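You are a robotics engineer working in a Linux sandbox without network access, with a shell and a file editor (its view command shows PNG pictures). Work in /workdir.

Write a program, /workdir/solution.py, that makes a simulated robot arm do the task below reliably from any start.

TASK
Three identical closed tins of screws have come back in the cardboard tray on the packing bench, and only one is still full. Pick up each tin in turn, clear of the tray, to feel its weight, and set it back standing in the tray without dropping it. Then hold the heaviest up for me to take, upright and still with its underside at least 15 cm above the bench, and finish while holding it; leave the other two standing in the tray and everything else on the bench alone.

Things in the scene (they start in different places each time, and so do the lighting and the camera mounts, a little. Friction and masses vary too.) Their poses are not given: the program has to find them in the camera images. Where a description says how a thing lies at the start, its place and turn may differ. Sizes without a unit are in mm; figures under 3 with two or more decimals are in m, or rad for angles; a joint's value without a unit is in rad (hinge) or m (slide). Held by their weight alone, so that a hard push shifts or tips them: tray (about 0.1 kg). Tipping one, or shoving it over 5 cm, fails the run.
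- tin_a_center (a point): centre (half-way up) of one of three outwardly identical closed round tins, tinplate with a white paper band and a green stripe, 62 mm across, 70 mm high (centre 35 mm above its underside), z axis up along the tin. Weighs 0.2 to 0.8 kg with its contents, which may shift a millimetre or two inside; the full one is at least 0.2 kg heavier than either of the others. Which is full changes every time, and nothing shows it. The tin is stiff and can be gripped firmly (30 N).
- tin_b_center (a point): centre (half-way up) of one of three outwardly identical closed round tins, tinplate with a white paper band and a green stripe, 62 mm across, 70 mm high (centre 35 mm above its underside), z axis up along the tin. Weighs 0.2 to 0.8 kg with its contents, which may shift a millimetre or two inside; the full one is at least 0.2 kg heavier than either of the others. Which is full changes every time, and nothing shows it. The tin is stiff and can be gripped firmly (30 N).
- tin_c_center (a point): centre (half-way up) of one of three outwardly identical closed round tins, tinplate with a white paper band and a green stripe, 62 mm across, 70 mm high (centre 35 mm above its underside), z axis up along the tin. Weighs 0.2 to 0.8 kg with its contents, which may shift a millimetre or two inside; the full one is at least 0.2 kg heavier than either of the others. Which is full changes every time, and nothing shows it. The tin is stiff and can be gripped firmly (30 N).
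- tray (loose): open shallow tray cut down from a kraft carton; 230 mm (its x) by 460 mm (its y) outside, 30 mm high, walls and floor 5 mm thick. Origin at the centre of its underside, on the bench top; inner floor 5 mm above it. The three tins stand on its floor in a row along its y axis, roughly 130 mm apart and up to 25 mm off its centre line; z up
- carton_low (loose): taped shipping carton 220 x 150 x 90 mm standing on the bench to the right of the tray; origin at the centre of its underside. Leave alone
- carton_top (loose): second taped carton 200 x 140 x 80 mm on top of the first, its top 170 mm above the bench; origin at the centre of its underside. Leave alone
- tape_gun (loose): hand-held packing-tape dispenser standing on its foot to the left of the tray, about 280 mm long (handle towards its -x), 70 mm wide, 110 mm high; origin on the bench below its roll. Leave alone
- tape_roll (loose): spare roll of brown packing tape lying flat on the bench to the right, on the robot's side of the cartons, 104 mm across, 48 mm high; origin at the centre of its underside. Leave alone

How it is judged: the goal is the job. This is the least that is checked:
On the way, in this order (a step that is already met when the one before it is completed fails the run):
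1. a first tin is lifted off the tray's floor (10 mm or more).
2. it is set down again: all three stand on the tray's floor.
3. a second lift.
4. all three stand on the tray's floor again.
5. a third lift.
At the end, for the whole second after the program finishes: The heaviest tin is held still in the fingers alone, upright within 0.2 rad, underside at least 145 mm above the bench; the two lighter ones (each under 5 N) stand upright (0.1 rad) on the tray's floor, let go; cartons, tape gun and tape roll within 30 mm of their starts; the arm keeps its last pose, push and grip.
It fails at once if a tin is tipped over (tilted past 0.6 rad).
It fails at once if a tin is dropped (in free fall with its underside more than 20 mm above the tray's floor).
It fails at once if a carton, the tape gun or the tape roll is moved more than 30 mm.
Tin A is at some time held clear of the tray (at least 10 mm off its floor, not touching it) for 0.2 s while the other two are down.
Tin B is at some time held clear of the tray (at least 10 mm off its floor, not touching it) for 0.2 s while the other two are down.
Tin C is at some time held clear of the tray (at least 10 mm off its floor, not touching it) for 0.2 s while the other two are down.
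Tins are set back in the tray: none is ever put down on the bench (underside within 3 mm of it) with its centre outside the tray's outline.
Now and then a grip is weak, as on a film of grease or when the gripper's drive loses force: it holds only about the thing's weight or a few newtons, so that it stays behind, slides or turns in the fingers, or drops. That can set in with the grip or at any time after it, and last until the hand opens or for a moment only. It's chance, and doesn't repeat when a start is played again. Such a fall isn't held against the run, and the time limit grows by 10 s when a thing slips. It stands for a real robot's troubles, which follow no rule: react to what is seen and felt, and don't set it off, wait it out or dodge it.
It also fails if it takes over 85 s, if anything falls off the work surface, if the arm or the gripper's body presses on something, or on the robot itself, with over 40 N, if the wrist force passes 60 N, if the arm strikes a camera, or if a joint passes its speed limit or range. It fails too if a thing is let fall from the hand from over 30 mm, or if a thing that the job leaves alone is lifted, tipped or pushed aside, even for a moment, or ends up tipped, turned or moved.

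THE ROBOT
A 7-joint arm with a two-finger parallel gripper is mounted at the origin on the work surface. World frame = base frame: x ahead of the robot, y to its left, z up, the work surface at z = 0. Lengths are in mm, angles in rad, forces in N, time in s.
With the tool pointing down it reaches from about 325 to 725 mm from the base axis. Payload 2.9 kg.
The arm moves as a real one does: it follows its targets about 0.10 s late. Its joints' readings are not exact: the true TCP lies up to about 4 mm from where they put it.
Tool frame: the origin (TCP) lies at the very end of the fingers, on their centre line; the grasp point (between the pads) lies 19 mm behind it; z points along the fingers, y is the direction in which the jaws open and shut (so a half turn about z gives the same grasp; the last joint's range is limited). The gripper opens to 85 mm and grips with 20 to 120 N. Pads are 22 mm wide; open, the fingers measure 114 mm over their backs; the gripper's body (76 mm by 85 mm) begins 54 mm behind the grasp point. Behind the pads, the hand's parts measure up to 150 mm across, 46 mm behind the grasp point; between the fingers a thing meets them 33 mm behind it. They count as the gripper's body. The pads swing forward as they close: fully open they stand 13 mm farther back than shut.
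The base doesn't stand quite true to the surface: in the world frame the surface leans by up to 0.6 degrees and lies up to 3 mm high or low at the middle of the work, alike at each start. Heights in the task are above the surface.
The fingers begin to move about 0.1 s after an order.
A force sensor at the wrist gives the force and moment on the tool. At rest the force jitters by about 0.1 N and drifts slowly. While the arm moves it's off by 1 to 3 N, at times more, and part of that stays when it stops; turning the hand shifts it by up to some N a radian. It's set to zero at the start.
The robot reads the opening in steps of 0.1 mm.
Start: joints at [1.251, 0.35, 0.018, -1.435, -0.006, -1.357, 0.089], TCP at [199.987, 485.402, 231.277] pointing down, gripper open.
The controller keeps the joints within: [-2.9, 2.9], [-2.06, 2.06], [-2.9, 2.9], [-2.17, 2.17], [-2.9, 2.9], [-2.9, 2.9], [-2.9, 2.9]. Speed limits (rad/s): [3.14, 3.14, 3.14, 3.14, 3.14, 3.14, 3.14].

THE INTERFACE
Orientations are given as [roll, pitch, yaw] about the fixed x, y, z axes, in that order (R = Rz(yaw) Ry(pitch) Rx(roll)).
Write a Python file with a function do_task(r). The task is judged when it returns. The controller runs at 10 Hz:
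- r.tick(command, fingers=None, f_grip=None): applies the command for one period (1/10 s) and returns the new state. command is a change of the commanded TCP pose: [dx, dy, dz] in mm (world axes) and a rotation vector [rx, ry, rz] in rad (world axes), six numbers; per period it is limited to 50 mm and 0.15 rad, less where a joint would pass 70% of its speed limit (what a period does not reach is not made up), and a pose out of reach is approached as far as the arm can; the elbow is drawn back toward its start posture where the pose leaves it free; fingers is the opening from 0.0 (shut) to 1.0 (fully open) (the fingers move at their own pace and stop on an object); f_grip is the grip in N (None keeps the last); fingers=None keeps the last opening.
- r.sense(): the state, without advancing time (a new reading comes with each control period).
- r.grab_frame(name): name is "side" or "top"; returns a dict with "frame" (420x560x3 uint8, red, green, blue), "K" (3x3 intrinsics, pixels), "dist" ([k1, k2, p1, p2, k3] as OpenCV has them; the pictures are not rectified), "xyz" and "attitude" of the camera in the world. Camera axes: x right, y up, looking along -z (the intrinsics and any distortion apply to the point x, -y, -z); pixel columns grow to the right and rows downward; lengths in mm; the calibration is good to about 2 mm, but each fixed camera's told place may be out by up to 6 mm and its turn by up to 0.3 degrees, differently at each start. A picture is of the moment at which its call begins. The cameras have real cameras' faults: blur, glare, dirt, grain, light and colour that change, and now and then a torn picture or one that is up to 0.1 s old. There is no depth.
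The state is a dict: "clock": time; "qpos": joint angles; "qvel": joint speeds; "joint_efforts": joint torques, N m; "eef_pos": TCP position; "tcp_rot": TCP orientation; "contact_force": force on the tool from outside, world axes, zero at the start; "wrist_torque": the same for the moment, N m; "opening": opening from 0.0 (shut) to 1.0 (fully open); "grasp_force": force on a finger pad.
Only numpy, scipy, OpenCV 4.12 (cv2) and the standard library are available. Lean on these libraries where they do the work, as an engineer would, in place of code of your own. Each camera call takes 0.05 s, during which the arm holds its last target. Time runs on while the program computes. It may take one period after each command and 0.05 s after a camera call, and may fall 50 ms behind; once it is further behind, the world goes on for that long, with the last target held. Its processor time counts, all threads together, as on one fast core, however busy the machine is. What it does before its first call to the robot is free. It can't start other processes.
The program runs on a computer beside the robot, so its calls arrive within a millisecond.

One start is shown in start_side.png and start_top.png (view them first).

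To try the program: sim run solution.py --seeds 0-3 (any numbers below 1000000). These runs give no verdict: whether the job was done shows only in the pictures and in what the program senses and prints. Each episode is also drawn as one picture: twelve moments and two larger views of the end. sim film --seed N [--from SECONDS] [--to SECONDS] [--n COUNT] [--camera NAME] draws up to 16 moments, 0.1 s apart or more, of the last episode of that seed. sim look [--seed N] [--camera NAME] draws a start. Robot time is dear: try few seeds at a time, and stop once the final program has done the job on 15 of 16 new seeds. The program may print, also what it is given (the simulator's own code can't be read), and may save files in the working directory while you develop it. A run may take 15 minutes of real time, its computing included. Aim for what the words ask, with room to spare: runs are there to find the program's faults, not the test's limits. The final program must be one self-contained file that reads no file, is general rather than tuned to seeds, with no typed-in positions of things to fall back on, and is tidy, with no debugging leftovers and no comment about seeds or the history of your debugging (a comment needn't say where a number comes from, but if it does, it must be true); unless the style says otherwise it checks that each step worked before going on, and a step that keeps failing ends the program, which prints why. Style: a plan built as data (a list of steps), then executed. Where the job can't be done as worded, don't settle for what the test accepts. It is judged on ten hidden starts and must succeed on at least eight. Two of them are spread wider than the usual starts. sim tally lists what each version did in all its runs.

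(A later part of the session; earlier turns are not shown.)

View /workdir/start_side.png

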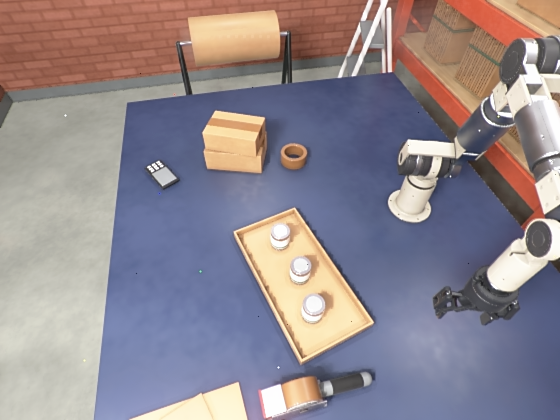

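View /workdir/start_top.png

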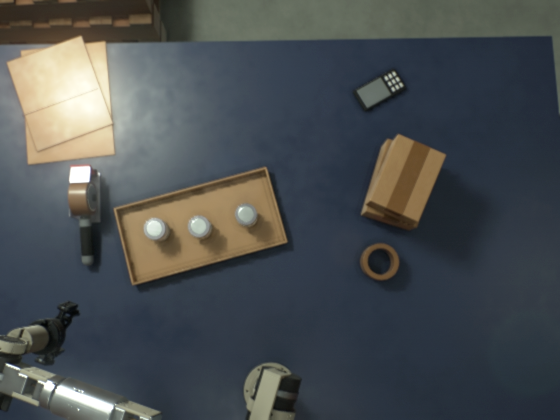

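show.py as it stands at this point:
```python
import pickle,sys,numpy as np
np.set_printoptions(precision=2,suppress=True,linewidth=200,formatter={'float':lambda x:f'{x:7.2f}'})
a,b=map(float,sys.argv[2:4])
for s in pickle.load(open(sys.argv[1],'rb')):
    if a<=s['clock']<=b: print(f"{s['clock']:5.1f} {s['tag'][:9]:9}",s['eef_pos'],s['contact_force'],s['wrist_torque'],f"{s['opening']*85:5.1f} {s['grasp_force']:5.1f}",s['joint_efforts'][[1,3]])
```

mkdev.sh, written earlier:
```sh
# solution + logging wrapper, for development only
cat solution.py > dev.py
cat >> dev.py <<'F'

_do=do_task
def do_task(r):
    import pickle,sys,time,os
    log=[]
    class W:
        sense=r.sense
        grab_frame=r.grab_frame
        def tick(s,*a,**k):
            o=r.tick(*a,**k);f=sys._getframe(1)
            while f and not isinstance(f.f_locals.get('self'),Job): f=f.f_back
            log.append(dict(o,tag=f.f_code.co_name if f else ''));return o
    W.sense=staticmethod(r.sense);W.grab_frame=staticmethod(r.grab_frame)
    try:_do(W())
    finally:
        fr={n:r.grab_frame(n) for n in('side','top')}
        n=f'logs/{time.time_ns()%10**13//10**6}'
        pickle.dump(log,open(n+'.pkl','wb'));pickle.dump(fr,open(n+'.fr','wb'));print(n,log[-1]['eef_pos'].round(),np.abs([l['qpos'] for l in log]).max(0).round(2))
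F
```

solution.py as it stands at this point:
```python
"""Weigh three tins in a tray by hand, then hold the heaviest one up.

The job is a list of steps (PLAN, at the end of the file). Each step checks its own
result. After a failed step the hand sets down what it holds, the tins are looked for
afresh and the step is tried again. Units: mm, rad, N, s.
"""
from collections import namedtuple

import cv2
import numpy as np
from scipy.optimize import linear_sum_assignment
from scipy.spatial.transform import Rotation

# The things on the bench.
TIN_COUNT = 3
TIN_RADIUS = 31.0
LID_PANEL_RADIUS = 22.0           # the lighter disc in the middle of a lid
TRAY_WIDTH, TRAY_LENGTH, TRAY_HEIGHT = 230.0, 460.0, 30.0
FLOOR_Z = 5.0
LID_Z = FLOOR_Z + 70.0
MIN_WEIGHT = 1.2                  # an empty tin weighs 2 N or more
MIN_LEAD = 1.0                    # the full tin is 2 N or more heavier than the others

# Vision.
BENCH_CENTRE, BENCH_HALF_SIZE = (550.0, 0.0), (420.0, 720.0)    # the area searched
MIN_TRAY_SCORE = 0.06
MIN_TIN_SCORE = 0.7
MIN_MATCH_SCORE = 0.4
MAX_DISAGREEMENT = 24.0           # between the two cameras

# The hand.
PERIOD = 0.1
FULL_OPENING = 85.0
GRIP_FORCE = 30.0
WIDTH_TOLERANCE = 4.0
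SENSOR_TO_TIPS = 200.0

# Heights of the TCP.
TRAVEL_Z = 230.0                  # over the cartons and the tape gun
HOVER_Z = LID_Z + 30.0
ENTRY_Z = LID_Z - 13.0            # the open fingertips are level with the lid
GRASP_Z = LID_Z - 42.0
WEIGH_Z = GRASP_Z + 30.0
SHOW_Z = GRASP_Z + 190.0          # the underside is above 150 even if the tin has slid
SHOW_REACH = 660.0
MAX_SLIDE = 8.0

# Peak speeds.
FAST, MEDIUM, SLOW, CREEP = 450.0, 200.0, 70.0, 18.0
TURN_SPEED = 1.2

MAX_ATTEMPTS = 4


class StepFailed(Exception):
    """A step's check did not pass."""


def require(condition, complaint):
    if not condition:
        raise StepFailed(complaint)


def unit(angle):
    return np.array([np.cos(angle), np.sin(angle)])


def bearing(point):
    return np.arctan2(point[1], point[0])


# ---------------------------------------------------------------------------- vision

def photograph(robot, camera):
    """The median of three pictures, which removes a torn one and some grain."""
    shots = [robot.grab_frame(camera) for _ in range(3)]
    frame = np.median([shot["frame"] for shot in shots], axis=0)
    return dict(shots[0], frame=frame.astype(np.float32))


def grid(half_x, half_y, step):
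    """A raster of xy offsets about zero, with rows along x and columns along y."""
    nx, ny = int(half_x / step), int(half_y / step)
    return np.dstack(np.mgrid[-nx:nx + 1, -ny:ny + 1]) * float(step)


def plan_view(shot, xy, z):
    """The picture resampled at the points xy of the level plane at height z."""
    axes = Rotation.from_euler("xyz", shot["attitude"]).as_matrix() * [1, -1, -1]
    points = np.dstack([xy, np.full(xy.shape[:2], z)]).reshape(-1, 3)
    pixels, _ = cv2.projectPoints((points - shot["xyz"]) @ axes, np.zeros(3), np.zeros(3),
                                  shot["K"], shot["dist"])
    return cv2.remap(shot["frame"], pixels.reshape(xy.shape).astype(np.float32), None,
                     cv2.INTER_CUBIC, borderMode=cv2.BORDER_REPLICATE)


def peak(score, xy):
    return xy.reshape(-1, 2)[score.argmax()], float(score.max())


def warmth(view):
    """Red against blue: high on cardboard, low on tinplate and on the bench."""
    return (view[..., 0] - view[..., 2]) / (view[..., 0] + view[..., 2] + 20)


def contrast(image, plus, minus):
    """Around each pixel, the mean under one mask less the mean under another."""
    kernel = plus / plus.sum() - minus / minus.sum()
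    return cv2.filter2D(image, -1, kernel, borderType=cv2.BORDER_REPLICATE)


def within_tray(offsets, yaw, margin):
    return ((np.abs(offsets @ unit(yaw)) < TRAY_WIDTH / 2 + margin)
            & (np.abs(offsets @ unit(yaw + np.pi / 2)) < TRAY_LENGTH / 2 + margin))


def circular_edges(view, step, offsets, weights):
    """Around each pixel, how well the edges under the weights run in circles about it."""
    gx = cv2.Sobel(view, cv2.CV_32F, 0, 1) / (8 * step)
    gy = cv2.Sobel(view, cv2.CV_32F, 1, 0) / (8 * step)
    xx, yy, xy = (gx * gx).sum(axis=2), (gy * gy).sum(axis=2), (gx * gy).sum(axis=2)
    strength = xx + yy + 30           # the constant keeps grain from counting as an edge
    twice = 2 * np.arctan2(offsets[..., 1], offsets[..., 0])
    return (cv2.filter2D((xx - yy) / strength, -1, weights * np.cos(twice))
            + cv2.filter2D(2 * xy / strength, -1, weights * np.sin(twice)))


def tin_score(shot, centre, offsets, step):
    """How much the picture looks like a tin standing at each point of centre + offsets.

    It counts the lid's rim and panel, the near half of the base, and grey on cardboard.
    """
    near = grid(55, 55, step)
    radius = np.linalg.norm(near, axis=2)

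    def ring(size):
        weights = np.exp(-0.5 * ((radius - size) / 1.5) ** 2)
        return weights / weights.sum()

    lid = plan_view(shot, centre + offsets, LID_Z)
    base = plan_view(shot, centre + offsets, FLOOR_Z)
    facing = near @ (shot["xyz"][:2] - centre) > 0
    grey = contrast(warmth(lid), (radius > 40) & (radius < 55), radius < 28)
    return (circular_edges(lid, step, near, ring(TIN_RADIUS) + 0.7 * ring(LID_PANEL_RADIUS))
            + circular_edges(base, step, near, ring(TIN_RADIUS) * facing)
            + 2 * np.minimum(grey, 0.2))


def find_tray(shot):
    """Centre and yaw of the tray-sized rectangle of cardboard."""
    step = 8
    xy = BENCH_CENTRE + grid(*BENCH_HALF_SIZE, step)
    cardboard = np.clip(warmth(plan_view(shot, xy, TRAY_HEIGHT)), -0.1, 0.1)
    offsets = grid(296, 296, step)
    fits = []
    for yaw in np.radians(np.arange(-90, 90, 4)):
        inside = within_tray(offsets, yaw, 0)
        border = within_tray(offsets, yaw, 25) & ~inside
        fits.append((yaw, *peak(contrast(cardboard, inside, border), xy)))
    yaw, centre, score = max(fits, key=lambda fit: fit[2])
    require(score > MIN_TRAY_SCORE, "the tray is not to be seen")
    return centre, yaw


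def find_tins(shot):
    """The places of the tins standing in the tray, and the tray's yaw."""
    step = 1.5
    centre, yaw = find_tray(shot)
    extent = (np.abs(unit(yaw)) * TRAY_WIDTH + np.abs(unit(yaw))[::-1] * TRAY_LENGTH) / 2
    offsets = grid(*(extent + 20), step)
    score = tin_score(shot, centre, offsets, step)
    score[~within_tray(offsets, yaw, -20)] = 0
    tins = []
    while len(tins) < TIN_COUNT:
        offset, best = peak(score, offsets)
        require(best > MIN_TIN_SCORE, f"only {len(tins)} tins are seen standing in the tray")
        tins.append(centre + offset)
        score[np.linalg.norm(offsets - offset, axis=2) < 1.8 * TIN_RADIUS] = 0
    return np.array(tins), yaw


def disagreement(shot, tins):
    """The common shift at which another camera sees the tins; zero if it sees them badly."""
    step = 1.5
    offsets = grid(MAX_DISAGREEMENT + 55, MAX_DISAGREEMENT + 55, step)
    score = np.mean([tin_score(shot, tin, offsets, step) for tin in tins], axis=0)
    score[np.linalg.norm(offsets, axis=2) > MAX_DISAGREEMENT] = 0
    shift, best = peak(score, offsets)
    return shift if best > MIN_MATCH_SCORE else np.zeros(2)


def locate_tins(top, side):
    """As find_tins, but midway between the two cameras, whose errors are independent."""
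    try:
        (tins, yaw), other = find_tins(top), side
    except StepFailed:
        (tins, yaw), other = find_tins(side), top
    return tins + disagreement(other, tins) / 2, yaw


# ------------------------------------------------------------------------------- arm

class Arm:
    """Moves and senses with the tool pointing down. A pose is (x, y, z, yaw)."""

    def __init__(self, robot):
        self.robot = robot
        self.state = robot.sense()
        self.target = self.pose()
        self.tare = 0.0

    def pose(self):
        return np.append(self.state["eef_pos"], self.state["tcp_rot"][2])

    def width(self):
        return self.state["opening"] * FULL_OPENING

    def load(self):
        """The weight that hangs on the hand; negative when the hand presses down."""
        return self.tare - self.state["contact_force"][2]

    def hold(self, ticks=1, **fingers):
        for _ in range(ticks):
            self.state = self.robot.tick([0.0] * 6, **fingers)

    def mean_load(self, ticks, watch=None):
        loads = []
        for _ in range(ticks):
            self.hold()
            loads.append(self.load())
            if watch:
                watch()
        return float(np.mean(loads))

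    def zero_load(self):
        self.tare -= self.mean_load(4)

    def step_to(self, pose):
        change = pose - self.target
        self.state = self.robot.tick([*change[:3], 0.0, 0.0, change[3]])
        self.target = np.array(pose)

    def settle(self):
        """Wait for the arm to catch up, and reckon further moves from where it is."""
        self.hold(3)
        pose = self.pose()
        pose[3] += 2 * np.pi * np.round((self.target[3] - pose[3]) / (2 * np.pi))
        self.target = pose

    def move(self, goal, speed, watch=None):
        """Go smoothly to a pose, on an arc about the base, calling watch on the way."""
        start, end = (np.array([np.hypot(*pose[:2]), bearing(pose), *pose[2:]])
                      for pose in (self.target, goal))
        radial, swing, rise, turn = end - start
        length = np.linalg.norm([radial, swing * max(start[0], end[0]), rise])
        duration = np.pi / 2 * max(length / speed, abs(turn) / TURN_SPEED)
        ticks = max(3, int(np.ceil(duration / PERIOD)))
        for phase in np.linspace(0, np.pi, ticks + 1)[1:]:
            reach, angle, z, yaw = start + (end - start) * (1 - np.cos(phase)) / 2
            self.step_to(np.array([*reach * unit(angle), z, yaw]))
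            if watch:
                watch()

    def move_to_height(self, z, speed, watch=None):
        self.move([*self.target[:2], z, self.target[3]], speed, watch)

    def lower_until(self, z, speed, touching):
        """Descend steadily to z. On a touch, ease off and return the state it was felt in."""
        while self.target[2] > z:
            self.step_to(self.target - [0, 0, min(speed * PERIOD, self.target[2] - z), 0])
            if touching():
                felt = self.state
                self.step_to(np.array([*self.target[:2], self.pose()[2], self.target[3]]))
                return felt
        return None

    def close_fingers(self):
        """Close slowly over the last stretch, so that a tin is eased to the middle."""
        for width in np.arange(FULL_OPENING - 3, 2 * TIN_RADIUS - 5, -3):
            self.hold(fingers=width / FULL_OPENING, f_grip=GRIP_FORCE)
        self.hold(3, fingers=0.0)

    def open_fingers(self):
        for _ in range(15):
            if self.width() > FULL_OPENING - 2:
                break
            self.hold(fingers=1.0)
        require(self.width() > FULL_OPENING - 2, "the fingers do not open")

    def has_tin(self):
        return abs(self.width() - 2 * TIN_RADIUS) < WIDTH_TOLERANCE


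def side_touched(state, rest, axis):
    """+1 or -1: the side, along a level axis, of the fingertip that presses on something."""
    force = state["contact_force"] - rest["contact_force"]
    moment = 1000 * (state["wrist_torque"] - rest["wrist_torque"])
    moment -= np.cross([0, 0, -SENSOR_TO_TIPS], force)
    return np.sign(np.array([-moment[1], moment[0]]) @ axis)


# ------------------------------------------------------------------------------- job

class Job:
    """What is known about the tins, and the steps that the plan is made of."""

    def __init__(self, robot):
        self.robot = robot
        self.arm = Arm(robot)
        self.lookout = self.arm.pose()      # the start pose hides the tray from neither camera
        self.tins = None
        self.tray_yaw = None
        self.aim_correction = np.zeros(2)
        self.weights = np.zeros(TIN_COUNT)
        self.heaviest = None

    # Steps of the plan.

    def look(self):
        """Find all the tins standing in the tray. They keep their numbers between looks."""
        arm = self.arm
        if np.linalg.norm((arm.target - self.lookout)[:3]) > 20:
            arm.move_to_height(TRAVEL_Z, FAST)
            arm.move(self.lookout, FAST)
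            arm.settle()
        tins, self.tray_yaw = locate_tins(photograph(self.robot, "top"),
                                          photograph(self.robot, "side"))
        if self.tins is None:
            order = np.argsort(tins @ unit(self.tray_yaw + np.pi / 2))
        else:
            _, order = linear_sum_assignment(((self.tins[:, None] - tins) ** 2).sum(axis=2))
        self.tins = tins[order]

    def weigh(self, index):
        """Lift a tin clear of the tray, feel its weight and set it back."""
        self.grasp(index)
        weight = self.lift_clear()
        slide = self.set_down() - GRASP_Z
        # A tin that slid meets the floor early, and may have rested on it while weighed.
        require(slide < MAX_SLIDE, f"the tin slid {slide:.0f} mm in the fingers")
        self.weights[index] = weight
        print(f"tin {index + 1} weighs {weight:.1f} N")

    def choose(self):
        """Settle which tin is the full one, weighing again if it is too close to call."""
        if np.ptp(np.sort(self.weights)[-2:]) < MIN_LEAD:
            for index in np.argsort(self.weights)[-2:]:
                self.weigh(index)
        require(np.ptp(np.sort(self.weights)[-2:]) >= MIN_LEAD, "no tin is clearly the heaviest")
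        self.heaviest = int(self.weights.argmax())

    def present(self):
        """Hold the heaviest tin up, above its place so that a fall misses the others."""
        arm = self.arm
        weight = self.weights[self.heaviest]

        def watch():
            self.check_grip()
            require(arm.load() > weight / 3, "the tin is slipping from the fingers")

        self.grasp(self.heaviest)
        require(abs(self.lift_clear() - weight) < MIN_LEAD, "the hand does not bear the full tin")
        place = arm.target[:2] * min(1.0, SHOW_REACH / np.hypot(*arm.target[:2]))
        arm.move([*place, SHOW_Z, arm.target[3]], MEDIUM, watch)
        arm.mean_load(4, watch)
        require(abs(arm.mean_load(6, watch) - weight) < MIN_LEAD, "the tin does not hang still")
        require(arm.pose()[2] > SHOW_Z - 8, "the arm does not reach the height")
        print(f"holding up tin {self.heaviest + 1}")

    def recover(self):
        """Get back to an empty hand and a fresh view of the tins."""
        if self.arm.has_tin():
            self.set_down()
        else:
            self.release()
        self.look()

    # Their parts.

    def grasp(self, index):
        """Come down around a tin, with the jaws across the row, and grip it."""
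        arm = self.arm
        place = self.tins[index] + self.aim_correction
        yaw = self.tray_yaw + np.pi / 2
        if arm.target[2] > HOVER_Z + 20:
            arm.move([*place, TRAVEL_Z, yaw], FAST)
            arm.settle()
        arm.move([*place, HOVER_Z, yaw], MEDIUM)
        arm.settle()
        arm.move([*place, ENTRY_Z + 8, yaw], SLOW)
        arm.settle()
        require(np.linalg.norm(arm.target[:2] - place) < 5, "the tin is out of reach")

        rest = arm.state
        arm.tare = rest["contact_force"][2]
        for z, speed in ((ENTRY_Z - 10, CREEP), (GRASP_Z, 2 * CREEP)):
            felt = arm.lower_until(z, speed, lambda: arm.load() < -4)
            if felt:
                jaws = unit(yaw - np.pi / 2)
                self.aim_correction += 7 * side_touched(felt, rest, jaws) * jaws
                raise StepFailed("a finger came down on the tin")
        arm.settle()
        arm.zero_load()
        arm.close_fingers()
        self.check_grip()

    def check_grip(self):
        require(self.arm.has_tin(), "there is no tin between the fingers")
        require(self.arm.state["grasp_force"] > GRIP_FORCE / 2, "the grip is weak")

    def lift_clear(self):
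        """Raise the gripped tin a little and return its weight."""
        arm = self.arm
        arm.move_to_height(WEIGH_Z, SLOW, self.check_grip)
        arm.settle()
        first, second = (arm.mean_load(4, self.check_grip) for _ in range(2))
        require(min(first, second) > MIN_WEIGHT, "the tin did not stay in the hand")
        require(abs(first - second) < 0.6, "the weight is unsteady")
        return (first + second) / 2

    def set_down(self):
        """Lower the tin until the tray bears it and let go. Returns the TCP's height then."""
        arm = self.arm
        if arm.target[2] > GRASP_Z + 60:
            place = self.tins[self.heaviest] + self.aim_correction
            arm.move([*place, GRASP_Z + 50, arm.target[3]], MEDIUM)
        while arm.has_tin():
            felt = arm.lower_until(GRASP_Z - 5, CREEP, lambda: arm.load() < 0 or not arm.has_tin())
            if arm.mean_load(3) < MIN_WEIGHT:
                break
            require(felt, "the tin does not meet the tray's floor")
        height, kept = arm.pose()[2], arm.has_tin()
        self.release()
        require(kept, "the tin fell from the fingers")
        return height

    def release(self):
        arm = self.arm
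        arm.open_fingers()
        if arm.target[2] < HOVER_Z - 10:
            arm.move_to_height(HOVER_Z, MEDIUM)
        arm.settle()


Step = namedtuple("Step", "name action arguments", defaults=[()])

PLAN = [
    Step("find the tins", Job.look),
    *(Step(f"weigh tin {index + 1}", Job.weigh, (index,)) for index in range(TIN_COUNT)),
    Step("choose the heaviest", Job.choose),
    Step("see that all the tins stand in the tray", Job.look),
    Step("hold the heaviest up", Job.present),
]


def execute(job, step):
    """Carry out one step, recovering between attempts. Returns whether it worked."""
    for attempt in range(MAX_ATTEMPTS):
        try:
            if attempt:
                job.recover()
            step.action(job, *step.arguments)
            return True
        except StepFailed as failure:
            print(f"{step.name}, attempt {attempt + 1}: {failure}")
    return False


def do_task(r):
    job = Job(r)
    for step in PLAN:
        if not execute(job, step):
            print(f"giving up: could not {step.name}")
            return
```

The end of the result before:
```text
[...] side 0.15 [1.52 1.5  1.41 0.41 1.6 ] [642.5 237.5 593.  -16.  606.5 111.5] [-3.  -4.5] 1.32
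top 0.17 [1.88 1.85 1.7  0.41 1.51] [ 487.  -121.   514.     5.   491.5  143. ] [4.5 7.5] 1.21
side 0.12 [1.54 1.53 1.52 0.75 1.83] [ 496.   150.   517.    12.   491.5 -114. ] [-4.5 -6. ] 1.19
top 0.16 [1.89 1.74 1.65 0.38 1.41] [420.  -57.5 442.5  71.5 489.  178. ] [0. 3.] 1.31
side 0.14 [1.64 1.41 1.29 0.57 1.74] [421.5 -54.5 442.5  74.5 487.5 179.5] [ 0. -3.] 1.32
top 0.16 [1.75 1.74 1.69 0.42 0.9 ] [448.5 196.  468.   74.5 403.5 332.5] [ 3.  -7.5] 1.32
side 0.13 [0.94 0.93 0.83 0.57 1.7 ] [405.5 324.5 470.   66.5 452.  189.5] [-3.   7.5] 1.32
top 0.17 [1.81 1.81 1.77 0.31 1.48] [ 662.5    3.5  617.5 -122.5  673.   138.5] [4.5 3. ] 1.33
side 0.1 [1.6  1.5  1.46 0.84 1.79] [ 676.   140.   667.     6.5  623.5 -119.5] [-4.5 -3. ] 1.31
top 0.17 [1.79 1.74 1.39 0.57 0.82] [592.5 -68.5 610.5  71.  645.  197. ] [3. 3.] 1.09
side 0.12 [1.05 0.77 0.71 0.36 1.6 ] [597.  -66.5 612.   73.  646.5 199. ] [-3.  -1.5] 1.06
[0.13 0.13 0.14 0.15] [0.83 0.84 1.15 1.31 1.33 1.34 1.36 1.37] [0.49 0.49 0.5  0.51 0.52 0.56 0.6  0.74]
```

```bash
cd /workdir; python3 - <<'E'
s=open('solution.py').read()
s=s.replace("""        yaw = self.tray_yaw + np.pi / 2
""","""        yaw = self.tray_yaw + np.pi / 2
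        if yaw - bearing(place) > MAX_WRIST_TURN:
            yaw -= np.pi
""").replace("SENSOR_TO_TIPS = 200.0\n","SENSOR_TO_TIPS = 200.0\nMAX_WRIST_TURN = 2.6\n")
open('solution.py','w').write(s)
E
sh mkdev.sh; sim run dev.py --seeds 1-4
```

```text
seed 1: ran (52.17 s, 0.87 s of it while the program computed)
  peaks (forces smoothed over 0.04 s; joint_speed as a share of its limit): {'wrist_N': 14.09, 'joint_speed': 0.57}
  printed:
    tin 1 weighs 2.9 N
    tin 2 weighs 3.2 N
    tin 3 weighs 7.2 N
    holding up tin 3
    logs/7379880 [408. 329. 223.] [1.25 0.56 0.14 1.84 0.04 1.36 1.61]
seed 2: ran (70.28 s, 1.18 s of it while the program computed)
  peaks (forces smoothed over 0.04 s; joint_speed as a share of its limit): {'wrist_N': 12.14, 'joint_speed': 0.28}
  printed:
    tin 1 weighs 7.1 N
    tin 2 weighs 3.7 N
    tin 3 weighs 3.1 N
    hold the heaviest up, attempt 1: the grip is weak
    holding up tin 1
    logs/7426037 [600. -21. 223.] [1.25 0.86 0.2  1.48 0.11 1.59 1.3 ]
seed 3: ran (54.71 s, 0.71 s of it while the program computed)
  peaks (forces smoothed over 0.04 s; joint_speed as a share of its limit): {'wrist_N': 10.82, 'joint_speed': 0.4}
  printed:
    tin 1 weighs 3.4 N
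    tin 2 weighs 6.7 N
    tin 3 weighs 3.8 N
    holding up tin 2
    logs/7387413 [520.   9. 224.] [1.25 0.55 0.17 1.76 0.05 1.36 1.8 ]
seed 4: ran (56.88 s, 0.88 s of it while the program computed)
  peaks (forces smoothed over 0.04 s; joint_speed as a share of its limit): {'wrist_N': 7.92, 'joint_speed': 0.27}
  printed:
    tin 1 weighs 2.6 N
    tin 2 weighs 6.8 N
    tin 3 weighs 3.0 N
    holding up tin 2
    logs/7396647 [660.   5. 224.] [1.25 0.88 0.17 1.46 0.12 1.61 1.44]
seed 1 drawn, picture: /workdir/pics/film_11_1.png
seed 2 drawn, picture: /workdir/pics/film_11_2.png
seed 3 drawn, picture: /workdir/pics/film_11_3.png
seed 4 drawn, picture: /workdir/pics/film_11_4.png
4 run
```

View /workdir/pics/film_11_2.png

```bash
cd /workdir; python3 show.py logs/7426037.pkl 44 58 | cut -c1-120; python3 - <<'E'
import pickle,itertools,cv2,numpy as np
L=pickle.load(open('logs/7396647.pkl','rb'))
for k,g in itertools.groupby(L,lambda s:s['tag']):
    g=list(g);print(k,round(g[0]['clock'],1),len(g),g[-1]['eef_pos'].round(1))
cv2.imwrite('m.png',np.vstack([np.hstack([cv2.resize(pickle.load(open(f'logs/{n}.fr','rb'))['side']['frame'][110:350,170:440,::-1],None,fx=2.5,fy=2.5,interpolation=cv2.INTER_CUBIC) for n in r]) for r in((7379880,7426037),(7387413,7396647))]))
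E
```

View /workdir/m.png

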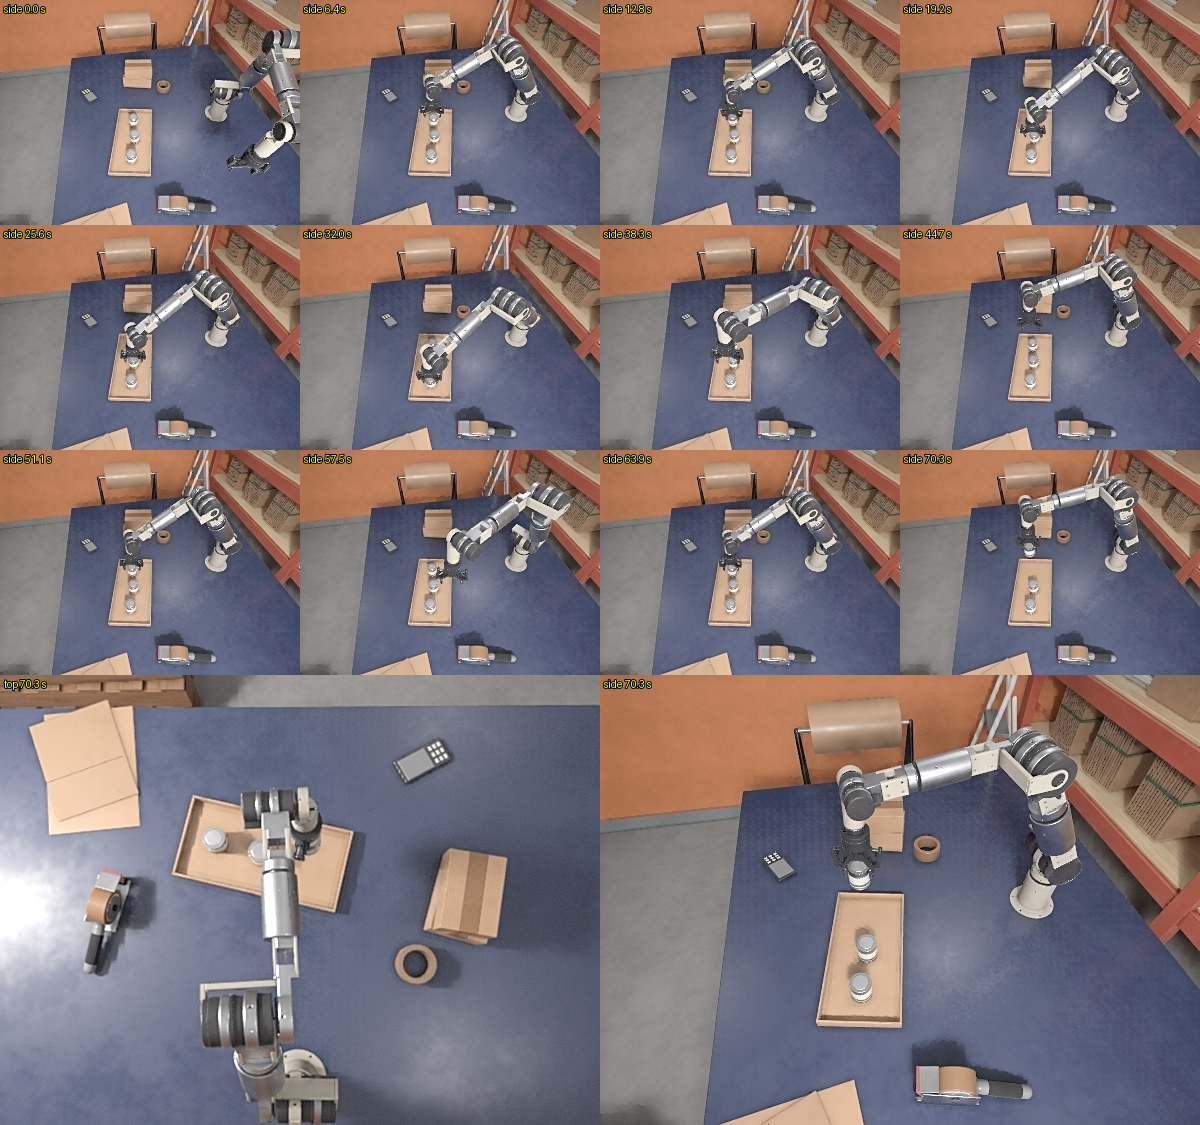

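```text
 44.0 grasp     [ 596.11  -20.99  228.77] [   0.50   -0.47   -0.02] [   0.00   -0.01   -0.00]  85.0   0.0 [ -23.83   16.
 44.1 grasp     [ 596.42  -20.55  228.65] [   0.43   -0.39   -0.16] [   0.00   -0.01   -0.00]  85.0   0.0 [ -26.85   15.
 44.2 grasp     [ 596.69  -20.54  228.55] [  -0.02   -0.16   -0.20] [  -0.02   -0.01    0.00]  85.0   0.0 [ -28.43    9.
 44.3 grasp     [ 597.27  -20.80  226.38] [   0.17    0.12    1.00] [  -0.00   -0.04    0.00]  85.0   0.0 [ -24.20    6.
 44.4 grasp     [ 596.89  -20.97  218.46] [  -0.59    0.55    1.37] [  -0.01   -0.01   -0.01]  85.0   0.0 [ -17.09    6.
 44.5 grasp     [ 596.52  -21.14  204.53] [  -0.98   -0.12    0.67] [  -0.02   -0.02    0.01]  85.0   0.0 [ -19.01    7.
 44.6 grasp     [ 596.48  -21.20  187.49] [  -0.35   -0.06    0.37] [  -0.01   -0.02   -0.00]  85.0   0.0 [ -19.24    7.
 44.7 grasp     [ 596.43  -21.29  168.63] [   1.17    0.05   -0.12] [  -0.01   -0.01   -0.01]  85.0   0.0 [ -19.85    7.
 44.8 grasp     [ 596.32  -21.37  149.83] [   0.36   -0.20    0.20] [  -0.01   -0.00    0.01]  85.0   0.0 [ -20.65    7.
 44.9 grasp     [ 596.12  -21.48  132.93] [  -0.57   -0.65   -0.00] [   0.00   -0.02   -0.00]  85.0   0.0 [ -21.42    7.
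 45.0 grasp     [ 595.95  -21.84  119.50] [  -0.96   -0.45   -1.28] [  -0.02   -0.00    0.00]  85.0   0.0 [ -21.95    7.
 45.1 grasp     [ 595.66  -21.62  110.48] [  -0.07    0.71   -0.22] [  -0.01   -0.00    0.00]  85.0   0.0 [ -22.68    7.
 45.2 grasp     [ 595.67  -21.77  106.88] [  -0.43   -0.18   -0.20] [  -0.01   -0.01    0.00]  85.0   0.0 [ -21.99    7.
 45.3 grasp     [ 595.80  -21.90  106.28] [   0.22    0.14    0.06] [  -0.00   -0.01    0.01]  85.0   0.0 [ -21.61    6.
 45.4 grasp     [ 595.72  -21.91  105.93] [   0.18   -0.02    0.04] [  -0.01   -0.01    0.01]  85.0   0.0 [ -22.32    6.
 45.5 grasp     [ 595.67  -21.92  105.54] [   0.26    0.06   -0.20] [  -0.00   -0.02    0.00]  85.0   0.0 [ -21.33    6.
 45.6 grasp     [ 595.81  -21.92  104.48] [   0.28   -0.69    0.39] [  -0.01   -0.02   -0.00]  85.0   0.0 [ -20.14    6.
 45.7 grasp     [ 595.73  -21.84  101.15] [   0.47   -0.15    0.52] [  -0.01   -0.01    0.01]  85.0   0.0 [ -20.54    6.
 45.8 grasp     [ 595.68  -21.75   96.25] [  -0.44    0.38    0.43] [  -0.02    0.00    0.00]  85.0   0.0 [ -20.78    6.
 45.9 grasp     [ 595.65  -21.63   90.36] [  -0.25   -0.32   -0.55] [  -0.00   -0.01   -0.00]  85.0   0.0 [ -21.11    6.
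 46.0 grasp     [ 595.64  -21.52   84.19] [  -0.11   -0.14   -0.01] [  -0.02   -0.02   -0.01]  85.0   0.0 [ -21.44    6.
 46.1 grasp     [ 595.64  -21.41   78.46] [  -0.39   -0.46   -0.17] [  -0.01   -0.02    0.00]  85.0   0.0 [ -21.74    6.
 46.2 grasp     [ 595.66  -21.33   73.86] [   0.57   -0.15   -0.23] [  -0.02   -0.01   -0.00]  85.0   0.0 [ -22.05    6.
 46.3 grasp     [ 595.67  -21.28   70.93] [   0.17   -0.02   -0.83] [  -0.00   -0.01   -0.01]  85.0   0.0 [ -22.21    6.
 46.4 grasp     [ 595.76  -21.27   69.85] [  -0.05    0.03    0.00] [  -0.02   -0.02   -0.00]  85.0   0.0 [ -21.94    6.
 46.5 grasp     [ 595.86  -21.28   69.69] [   0.08    0.01    0.01] [  -0.02   -0.03   -0.01]  85.0   0.0 [ -22.42    6.
 46.6 grasp     [ 595.81  -21.27   69.55] [   0.30   -0.09   -0.23] [  -0.01   -0.02    0.01]  85.0   0.0 [ -23.29    6.
 46.7 grasp     [ 595.88  -21.28   69.29] [   0.05   -0.20   -0.06] [  -0.02   -0.02    0.01]  85.0   0.0 [ -20.46    6.
 46.8 grasp     [ 595.92  -21.27   67.98] [  -0.38   -0.05   -0.12] [   0.01   -0.01   -0.00]  85.0   0.0 [ -21.57    6.
 46.9 grasp     [ 595.83  -21.26   66.10] [   0.65   -0.29   -0.20] [  -0.01   -0.01    0.00]  85.0   0.0 [ -21.64    6.
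 47.0 grasp     [ 595.81  -21.26   64.24] [   0.76   -0.40    0.05] [   0.01   -0.02    0.00]  85.0   0.0 [ -21.73    6.
 47.1 grasp     [ 595.81  -21.27   62.41] [   0.14    0.10   -0.45] [  -0.01   -0.02    0.01]  85.0   0.0 [ -21.74    6.
 47.2 grasp     [ 595.81  -21.27   60.59] [  -0.00   -0.08   -0.37] [  -0.02   -0.02   -0.00]  85.0   0.0 [ -21.73    6.
 47.3 grasp     [ 595.81  -21.27   58.79] [   0.46   -0.14    0.04] [  -0.01   -0.01    0.00]  85.0   0.0 [ -21.80    6.
 47.4 grasp     [ 595.81  -21.27   56.98] [   0.42   -0.36    0.13] [  -0.01   -0.01   -0.01]  85.0   0.0 [ -21.81    6.
 47.5 grasp     [ 595.81  -21.27   55.18] [  -0.38   -0.29    0.27] [  -0.02   -0.02    0.00]  85.0   0.0 [ -21.84    6.
 47.6 grasp     [ 595.78  -21.26   53.46] [   0.04   -0.13   -0.15] [   0.00   -0.01    0.01]  85.0   0.0 [ -22.00    6.
 47.7 grasp     [ 595.95  -21.28   51.70] [   0.26   -0.05    0.96] [   0.01   -0.02   -0.01]  85.0   0.0 [ -21.18    6.
 47.8 grasp     [ 595.84  -21.26   48.34] [  -0.20   -0.63    0.75] [   0.00   -0.01    0.00]  85.0   0.0 [ -21.93    6.
 47.9 grasp     [ 595.79  -21.26   44.71] [   0.35    0.30    0.26] [  -0.01   -0.01   -0.01]  85.0   0.0 [ -22.01    6.
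 48.0 grasp     [ 595.78  -21.26   41.10] [   0.58   -0.72    0.18] [  -0.01   -0.01   -0.01]  85.0   0.0 [ -22.01    6.
 48.1 grasp     [ 595.80  -21.27   37.51] [   0.71   -0.64    0.35] [  -0.01   -0.01    0.00]  85.0   0.0 [ -22.12    6.
 48.2 grasp     [ 595.63  -21.24   34.34] [  -0.07    0.08   -0.56] [  -0.01   -0.01    0.01]  85.0   0.0 [ -23.07    6.
 48.3 grasp     [ 595.72  -21.26   33.24] [   0.21    0.16   -0.20] [  -0.01   -0.00    0.00]  85.0   0.0 [ -22.57    6.
 48.4 grasp     [ 595.84  -21.28   33.16] [   0.75    0.12    0.00] [   0.00   -0.01    0.00]  85.0   0.0 [ -22.65    6.
 48.5 grasp     [ 595.83  -21.27   33.10] [   0.59   -0.07    0.23] [  -0.02   -0.02    0.00]  85.0   0.0 [ -23.04    6.
 48.6 grasp     [ 595.80  -21.27   33.04] [   0.28    0.03    0.01] [  -0.01   -0.00    0.01]  85.0   0.0 [ -23.34    6.
 48.7 grasp     [ 595.77  -21.27   32.98] [   0.81    0.01    0.10] [  -0.00   -0.01   -0.00]  85.0   0.0 [ -23.78    6.
 48.8 grasp     [ 595.75  -21.27   32.93] [   0.47    0.01   -0.07] [  -0.01   -0.01   -0.01]  85.0   0.0 [ -24.25    6.
 48.9 grasp     [ 595.73  -21.27   32.88] [   0.35    0.12    0.12] [  -0.01   -0.02    0.00]  85.0   0.0 [ -24.79    6.
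 49.0 grasp     [ 595.71  -21.27   32.84] [   0.46   -0.10    0.22] [  -0.02   -0.01   -0.00]  85.0   0.0 [ -25.42    6.
 49.1 grasp     [ 595.68  -21.26   32.79] [   0.30    0.10   -0.05] [  -0.00   -0.00    0.00]  82.0   0.0 [ -26.10    6.
 49.2 grasp     [ 595.66  -21.27   32.75] [   0.17    0.05    0.17] [  -0.01   -0.00   -0.00]  78.9   0.0 [ -26.82    6.
 49.3 grasp     [ 595.69  -21.26   32.74] [   0.20    0.09   -0.13] [  -0.01    0.00   -0.01]  76.1   0.0 [ -27.66    5.
 49.4 grasp     [ 595.72  -21.26   32.73] [   0.35    0.13    0.01] [   0.01   -0.01    0.00]  73.0   0.0 [ -28.51    5.
 49.5 grasp     [ 594.89  -21.22   32.53] [   0.17   -0.21    0.16] [   0.03    0.07   -0.01]  70.0   0.3 [ -29.37    6.
 49.6 grasp     [ 595.10  -21.03   32.41] [   0.28   -0.01   -0.39] [  -0.04    0.07    0.01]  67.0   0.4 [ -30.27    6.
 49.7 grasp     [ 595.26  -20.97   32.38] [   0.77    0.27   -0.49] [   0.01   -0.01    0.00]  63.9   0.0 [ -31.29    6.
 49.8 grasp     [ 595.52  -20.90   32.70] [   0.52    0.23    3.61] [   0.06    0.18   -0.02]  61.5  23.2 [ -32.17    6.
 49.9 grasp     [ 595.55  -20.88   32.73] [   0.23    0.54    6.04] [   0.11    0.37   -0.02]  61.3  32.3 [ -32.79    6.
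 50.0 grasp     [ 595.43  -20.82   32.46] [  -0.05   -0.21    3.10] [   0.03    0.33    0.01]  61.3  32.1 [ -33.18    6.
 50.1 grasp     [ 595.64  -20.86   32.38] [   0.81   -0.27   -0.68] [  -0.01   -0.01    0.02]  61.8   4.2 [ -34.37    6.
 50.2 set_down  [ 595.76  -20.93   32.37] [  -0.19    0.16    0.09] [   0.04    0.17   -0.00]  61.9   2.1 [ -31.50    5.
 50.3 set_down  [ 595.75  -21.01   32.05] [  -0.39    0.45    0.09] [   0.07    0.18   -0.01]  61.9   2.7 [ -31.94    6.
 50.4 set_down  [ 595.75  -21.05   32.07] [  -1.01    0.32    0.27] [   0.05    0.25    0.00]  61.9   2.9 [ -33.43    6.
 50.5 set_down  [ 595.75  -21.05   32.06] [  -0.95    0.24    0.40] [   0.07    0.27   -0.01]  61.9   2.9 [ -33.73    6.
 50.6 set_down  [ 595.75  -21.04   32.05] [  -1.45    0.52    0.45] [   0.06    0.29   -0.01]  61.9   2.9 [ -34.15    6.
 50.7 release   [ 595.75  -21.04   32.04] [  -1.06    0.29    0.35] [   0.07    0.33   -0.02]  61.9   2.9 [ -34.73    6.
 50.8 release   [ 596.04  -21.33   32.09] [   0.02    0.02   -0.29] [  -0.02   -0.01   -0.00]  74.5   0.0 [ -35.25    6.
 50.9 release   [ 596.06  -21.37   32.11] [   0.26    0.17    0.22] [   0.00   -0.03   -0.00]  84.9   0.0 [ -35.79    6.
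 51.0 release   [ 596.03  -21.34   32.10] [   0.49    0.00   -0.06] [  -0.00   -0.05    0.01]  85.0   0.0 [ -46.55    9.
 51.1 release   [ 592.99  -21.39   35.15] [   0.83    0.55   -2.38] [  -0.00   -0.00    0.01]  85.0   0.0 [ -49.78   17.
 51.2 release   [ 592.65  -21.58   48.58] [  -0.39    0.56   -1.80] [  -0.01   -0.02   -0.01]  85.0   0.0 [ -47.50   16.
 51.3 release   [ 593.82  -21.59   67.07] [   0.34    0.24    0.16] [  -0.00   -0.02    0.00]  85.0   0.0 [ -44.70   15.
 51.4 release   [ 594.28  -21.59   84.64] [   1.04   -1.62    1.16] [  -0.01   -0.02    0.00]  85.0   0.0 [ -42.37   15.
 51.5 release   [ 594.74  -21.53   97.51] [  -0.05    0.34    0.01] [  -0.01   -0.01    0.01]  85.0   0.0 [ -40.79   15.
 51.6 release   [ 595.08  -21.41  103.17] [  -0.11   -0.12    1.00] [  -0.01   -0.02   -0.01]  85.0   0.0 [ -41.74   15.
 51.7 release   [ 595.01  -21.31  103.94] [   0.08   -0.34   -0.07] [  -0.01   -0.01   -0.00]  85.0   0.0 [ -43.71   16.
 51.8 release   [ 595.17  -21.25  104.14] [   0.03    0.18   -0.07] [  -0.01   -0.01    0.01]  85.0   0.0 [ -44.17   16.
 51.9 look      [ 594.66  -21.14  106.16] [  -0.38    0.36   -0.42] [  -0.00    0.01   -0.00]  85.0   0.0 [ -48.66   18.
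 52.0 look      [ 594.49  -20.99  120.07] [   0.97    0.42   -1.32] [  -0.01    0.01   -0.01]  85.0   0.0 [ -50.71   19.
 52.1 look      [ 595.41  -21.17  150.37] [   2.99   -0.86   -0.27] [  -0.00   -0.02   -0.00]  85.0   0.0 [ -45.50   18.
 52.2 look      [ 596.49  -21.28  187.50] [   1.29    0.79    1.31] [   0.00   -0.02    0.00]  85.0   0.0 [ -39.18   16.
 52.3 look      [ 596.96  -21.45  217.19] [   0.00   -0.56    1.11] [  -0.01   -0.01    0.01]  85.0   0.0 [ -35.14   14.
 52.4 look      [ 596.50  -21.34  229.86] [  -0.32   -0.36    0.70] [  -0.01   -0.01   -0.01]  85.0   0.0 [ -37.35   15.
 52.5 look      [ 595.45  -20.42  230.71] [   0.26   -1.14   -0.25] [  -0.09    0.01    0.00]  85.0   0.0 [ -42.53   15.
 52.6 look      [ 595.69  -12.83  231.56] [  -0.39   -1.27    0.59] [  -0.05   -0.02   -0.01]  85.0   0.0 [ -42.65    9.
 52.7 look      [ 595.32    2.55  232.67] [  -1.12   -0.66    0.08] [   0.00   -0.03    0.00]  85.0   0.0 [ -41.24    7.
 52.8 look      [ 592.29   21.06  232.42] [  -0.38   -1.60    0.71] [  -0.04   -0.01   -0.00]  85.0   0.0 [ -41.89    7.
 52.9 look      [ 588.86   43.84  232.39] [   1.40   -0.82    0.13] [  -0.05   -0.01   -0.00]  85.0   0.0 [ -41.64    7.
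 53.0 look      [ 583.64   70.50  232.35] [   3.23   -0.97   -1.21] [  -0.04   -0.04   -0.00]  85.0   0.0 [ -41.38    7.
 53.1 look      [ 576.19  100.50  232.30] [   3.06   -1.81    1.15] [  -0.02   -0.03   -0.00]  85.0   0.0 [ -41.15    7.
 53.2 look      [ 566.10  133.17  232.26] [  -0.12    0.18    1.18] [  -0.02   -0.03    0.01]  85.0   0.0 [ -40.78    7.
 53.3 look      [ 553.06  167.70  232.21] [  -0.60   -1.21    0.11] [  -0.02   -0.02   -0.01]  85.0   0.0 [ -40.43    7.
 53.4 look      [ 536.88  203.23  232.16] [   1.80    1.97    1.57] [  -0.01   -0.02    0.00]  85.0   0.0 [ -40.00    7.
 53.5 look      [ 517.53  238.90  232.11] [   0.42   -0.62   -0.94] [  -0.02   -0.03   -0.00]  85.0   0.0 [ -39.58    7.
 53.6 look      [ 495.15  273.83  232.06] [  -0.95    2.23   -0.82] [  -0.01   -0.03    0.02]  85.0   0.0 [ -39.07    7.
 53.7 look      [ 469.91  307.49  232.02] [   1.83    0.09   -0.19] [   0.00   -0.03   -0.01]  85.0   0.0 [ -38.60    7.
 53.8 look      [ 441.85  339.67  231.97] [   1.94    1.69    0.53] [   0.00   -0.03    0.00]  85.0   0.0 [ -38.14    7.
 53.9 look      [ 410.98  370.21  231.92] [   0.74    1.30   -0.40] [   0.00   -0.02    0.00]  85.0   0.0 [ -37.45    7.
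 54.0 look      [ 381.37  395.44  231.91] [   0.97   -0.91    0.26] [   0.00   -0.02   -0.01]  85.0   0.0 [ -37.06    7.
 54.1 look      [ 351.42  417.19  231.87] [   0.75    0.51   -0.78] [   0.02   -0.01    0.00]  85.0   0.0 [ -36.44    7.
 54.2 look      [ 322.35  435.50  231.84] [  -0.18   -0.42   -1.59] [   0.01    0.00    0.01]  85.0   0.0 [ -35.96    7.
 54.3 look      [ 294.77  450.60  231.81] [   0.89   -1.62   -1.41] [   0.02    0.01    0.01]  85.0   0.0 [ -35.49    7.
 54.4 look      [ 269.46  462.69  231.79] [   1.68   -0.94   -0.68] [   0.01    0.02   -0.00]  85.0   0.0 [ -35.05    7.
 54.5 look      [ 247.07  472.05  231.77] [  -1.41    0.94   -0.73] [  -0.00    0.01    0.01]  85.0   0.0 [ -34.73    7.
 54.6 look      [ 228.15  479.05  231.77] [   0.47    0.66    0.20] [   0.01    0.02   -0.00]  85.0   0.0 [ -34.39    7.
 54.7 look      [ 213.17  484.04  231.79] [   0.13    0.09    0.61] [   0.01    0.01    0.01]  85.0   0.0 [ -34.04    7.
 54.8 look      [ 202.30  487.21  231.24] [  -0.51    0.62   -0.47] [   0.01    0.01    0.00]  85.0   0.0 [ -33.89    7.
 54.9 look      [ 196.60  488.47  230.57] [  -0.33   -0.16   -0.37] [   0.00    0.03    0.00]  85.0   0.0 [ -33.93    7.
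 55.0 look      [ 196.20  487.96  230.30] [  -0.09   -0.07   -0.25] [   0.00    0.01    0.01]  85.0   0.0 [ -32.02    7.
 55.1 look      [ 196.60  487.24  230.22] [   0.23   -0.21   -0.09] [  -0.01   -0.02    0.01]  85.0   0.0 [ -28.93    8.
 55.2 look      [ 196.84  486.60  230.17] [   0.08   -0.22   -0.01] [  -0.01   -0.03   -0.00]  85.0   0.0 [ -25.34   10.
 56.0 grasp     [ 196.72  486.36  228.89] [  -0.71    0.14   -0.10] [   0.01    0.02   -0.00]  85.0   0.0 [ -14.43   17.
 56.1 grasp     [ 199.21  486.20  229.09] [   0.22   -0.52    0.14] [  -0.01   -0.01   -0.00]  85.0   0.0 [ -14.17   17.
 56.2 grasp     [ 205.12  485.18  229.19] [   0.02    0.14    0.58] [   0.00    0.03   -0.00]  85.0   0.0 [ -14.15   17.
 56.3 grasp     [ 216.98  482.07  229.24] [  -1.85    0.01   -1.25] [   0.01    0.02   -0.01]  85.0   0.0 [ -14.32   17.
 56.4 grasp     [ 232.77  477.13  229.24] [   1.31   -0.42   -0.26] [   0.02    0.02   -0.00]  85.0   0.0 [ -14.51   17.
 56.5 grasp     [ 252.03  469.91  229.21] [   0.35    1.13   -0.40] [   0.01    0.01   -0.00]  85.0   0.0 [ -14.72   17.
 56.6 grasp     [ 274.67  460.34  229.18] [  -2.60    0.25    0.96] [   0.02    0.01   -0.01]  85.0   0.0 [ -15.03   17.
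 56.7 grasp     [ 300.16  448.05  229.16] [  -0.55    0.04   -0.98] [   0.01    0.01    0.00]  85.0   0.0 [ -15.33   17.
 56.8 grasp     [ 327.88  432.70  229.13] [   0.40   -1.44   -0.09] [   0.00   -0.01   -0.01]  85.0   0.0 [ -15.68   17.
 56.9 grasp     [ 357.11  414.09  229.11] [   1.04    1.32   -2.40] [   0.02   -0.01   -0.00]  85.0   0.0 [ -16.07   17.
 57.0 grasp     [ 387.09  392.08  229.08] [   0.96   -0.20    0.64] [   0.01   -0.01   -0.01]  85.0   0.0 [ -16.47   17.
 57.1 grasp     [ 417.00  366.71  229.05] [   0.86    0.37    1.33] [   0.01   -0.01    0.01]  85.0   0.0 [ -16.83   17.
 57.2 grasp     [ 446.07  338.19  229.02] [  -0.32   -1.94   -1.86] [   0.01   -0.01   -0.01]  85.0   0.0 [ -17.23   17.
 57.3 grasp     [ 473.56  306.89  228.99] [   0.32   -2.00   -0.65] [   0.01   -0.03    0.01]  85.0   0.0 [ -17.60   17.
 57.4 grasp     [ 498.83  273.37  228.96] [   2.26   -2.25    1.13] [  -0.01   -0.02    0.00]  85.0   0.0 [ -17.98   17.
 57.5 grasp     [ 521.40  238.32  228.93] [   0.48    0.99    0.82] [   0.00   -0.03   -0.00]  85.0   0.0 [ -18.35   17.
 57.6 grasp     [ 540.92  202.53  228.91] [   1.37    1.12    0.94] [  -0.01   -0.04    0.01]  85.0   0.0 [ -18.67   17.
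 57.7 grasp     [ 557.30  166.76  228.89] [   0.50   -1.36    0.90] [  -0.02   -0.04    0.02]  85.0   0.0 [ -18.92   17.
 57.8 grasp     [ 570.68  131.27  228.87] [  -1.13   -0.72    0.50] [   0.00   -0.03    0.00]  85.0   0.0 [ -19.20   17.
 57.9 grasp     [ 581.23   96.16  228.84] [  -0.86   -1.76    0.79] [  -0.03   -0.03   -0.00]  85.0   0.0 [ -19.54   17.
 58.0 grasp     [ 588.74   64.08  228.89] [  -1.56   -0.99    0.54] [  -0.03   -0.03    0.01]  85.0   0.0 [ -19.55   17.
grasp 0.9 95 [ 620.5 -120.6   32.9]
lift_clear 10.4 10 [ 619.4 -120.4   62.7]
<genexpr> 11.4 8 [ 619.7 -120.5   63.2]
set_down 12.2 22 [ 620.4 -120.6   32.9]
release 14.4 12 [ 619.  -121.2  104.3]
grasp 15.6 62 [665.8   4.3  33. ]
lift_clear 21.8 10 [664.4   5.2  62.4]
<genexpr> 22.8 8 [664.7   4.7  62.9]
set_down 23.6 22 [665.6   4.3  33.1]
release 25.8 12 [664.2   4.3 104.6]
grasp 27.0 62 [675.8 140.4  32.9]
lift_clear 33.2 10 [674.6 141.1  62.5]
<genexpr> 34.2 8 [675.  140.4  62.9]
set_down 35.0 22 [675.7 140.4  32.9]
release 37.2 12 [674.6 140.  104.4]
look 38.4 33 [196.6 487.1 230.1]
grasp 42.4 91 [664.2   4.4  33.1]
lift_clear 51.5 10 [662.7   4.9  62.4]
<genexpr> 52.5 8 [663.1   4.9  62.9]
present 53.3 23 [660.4   4.7 223.6]
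```

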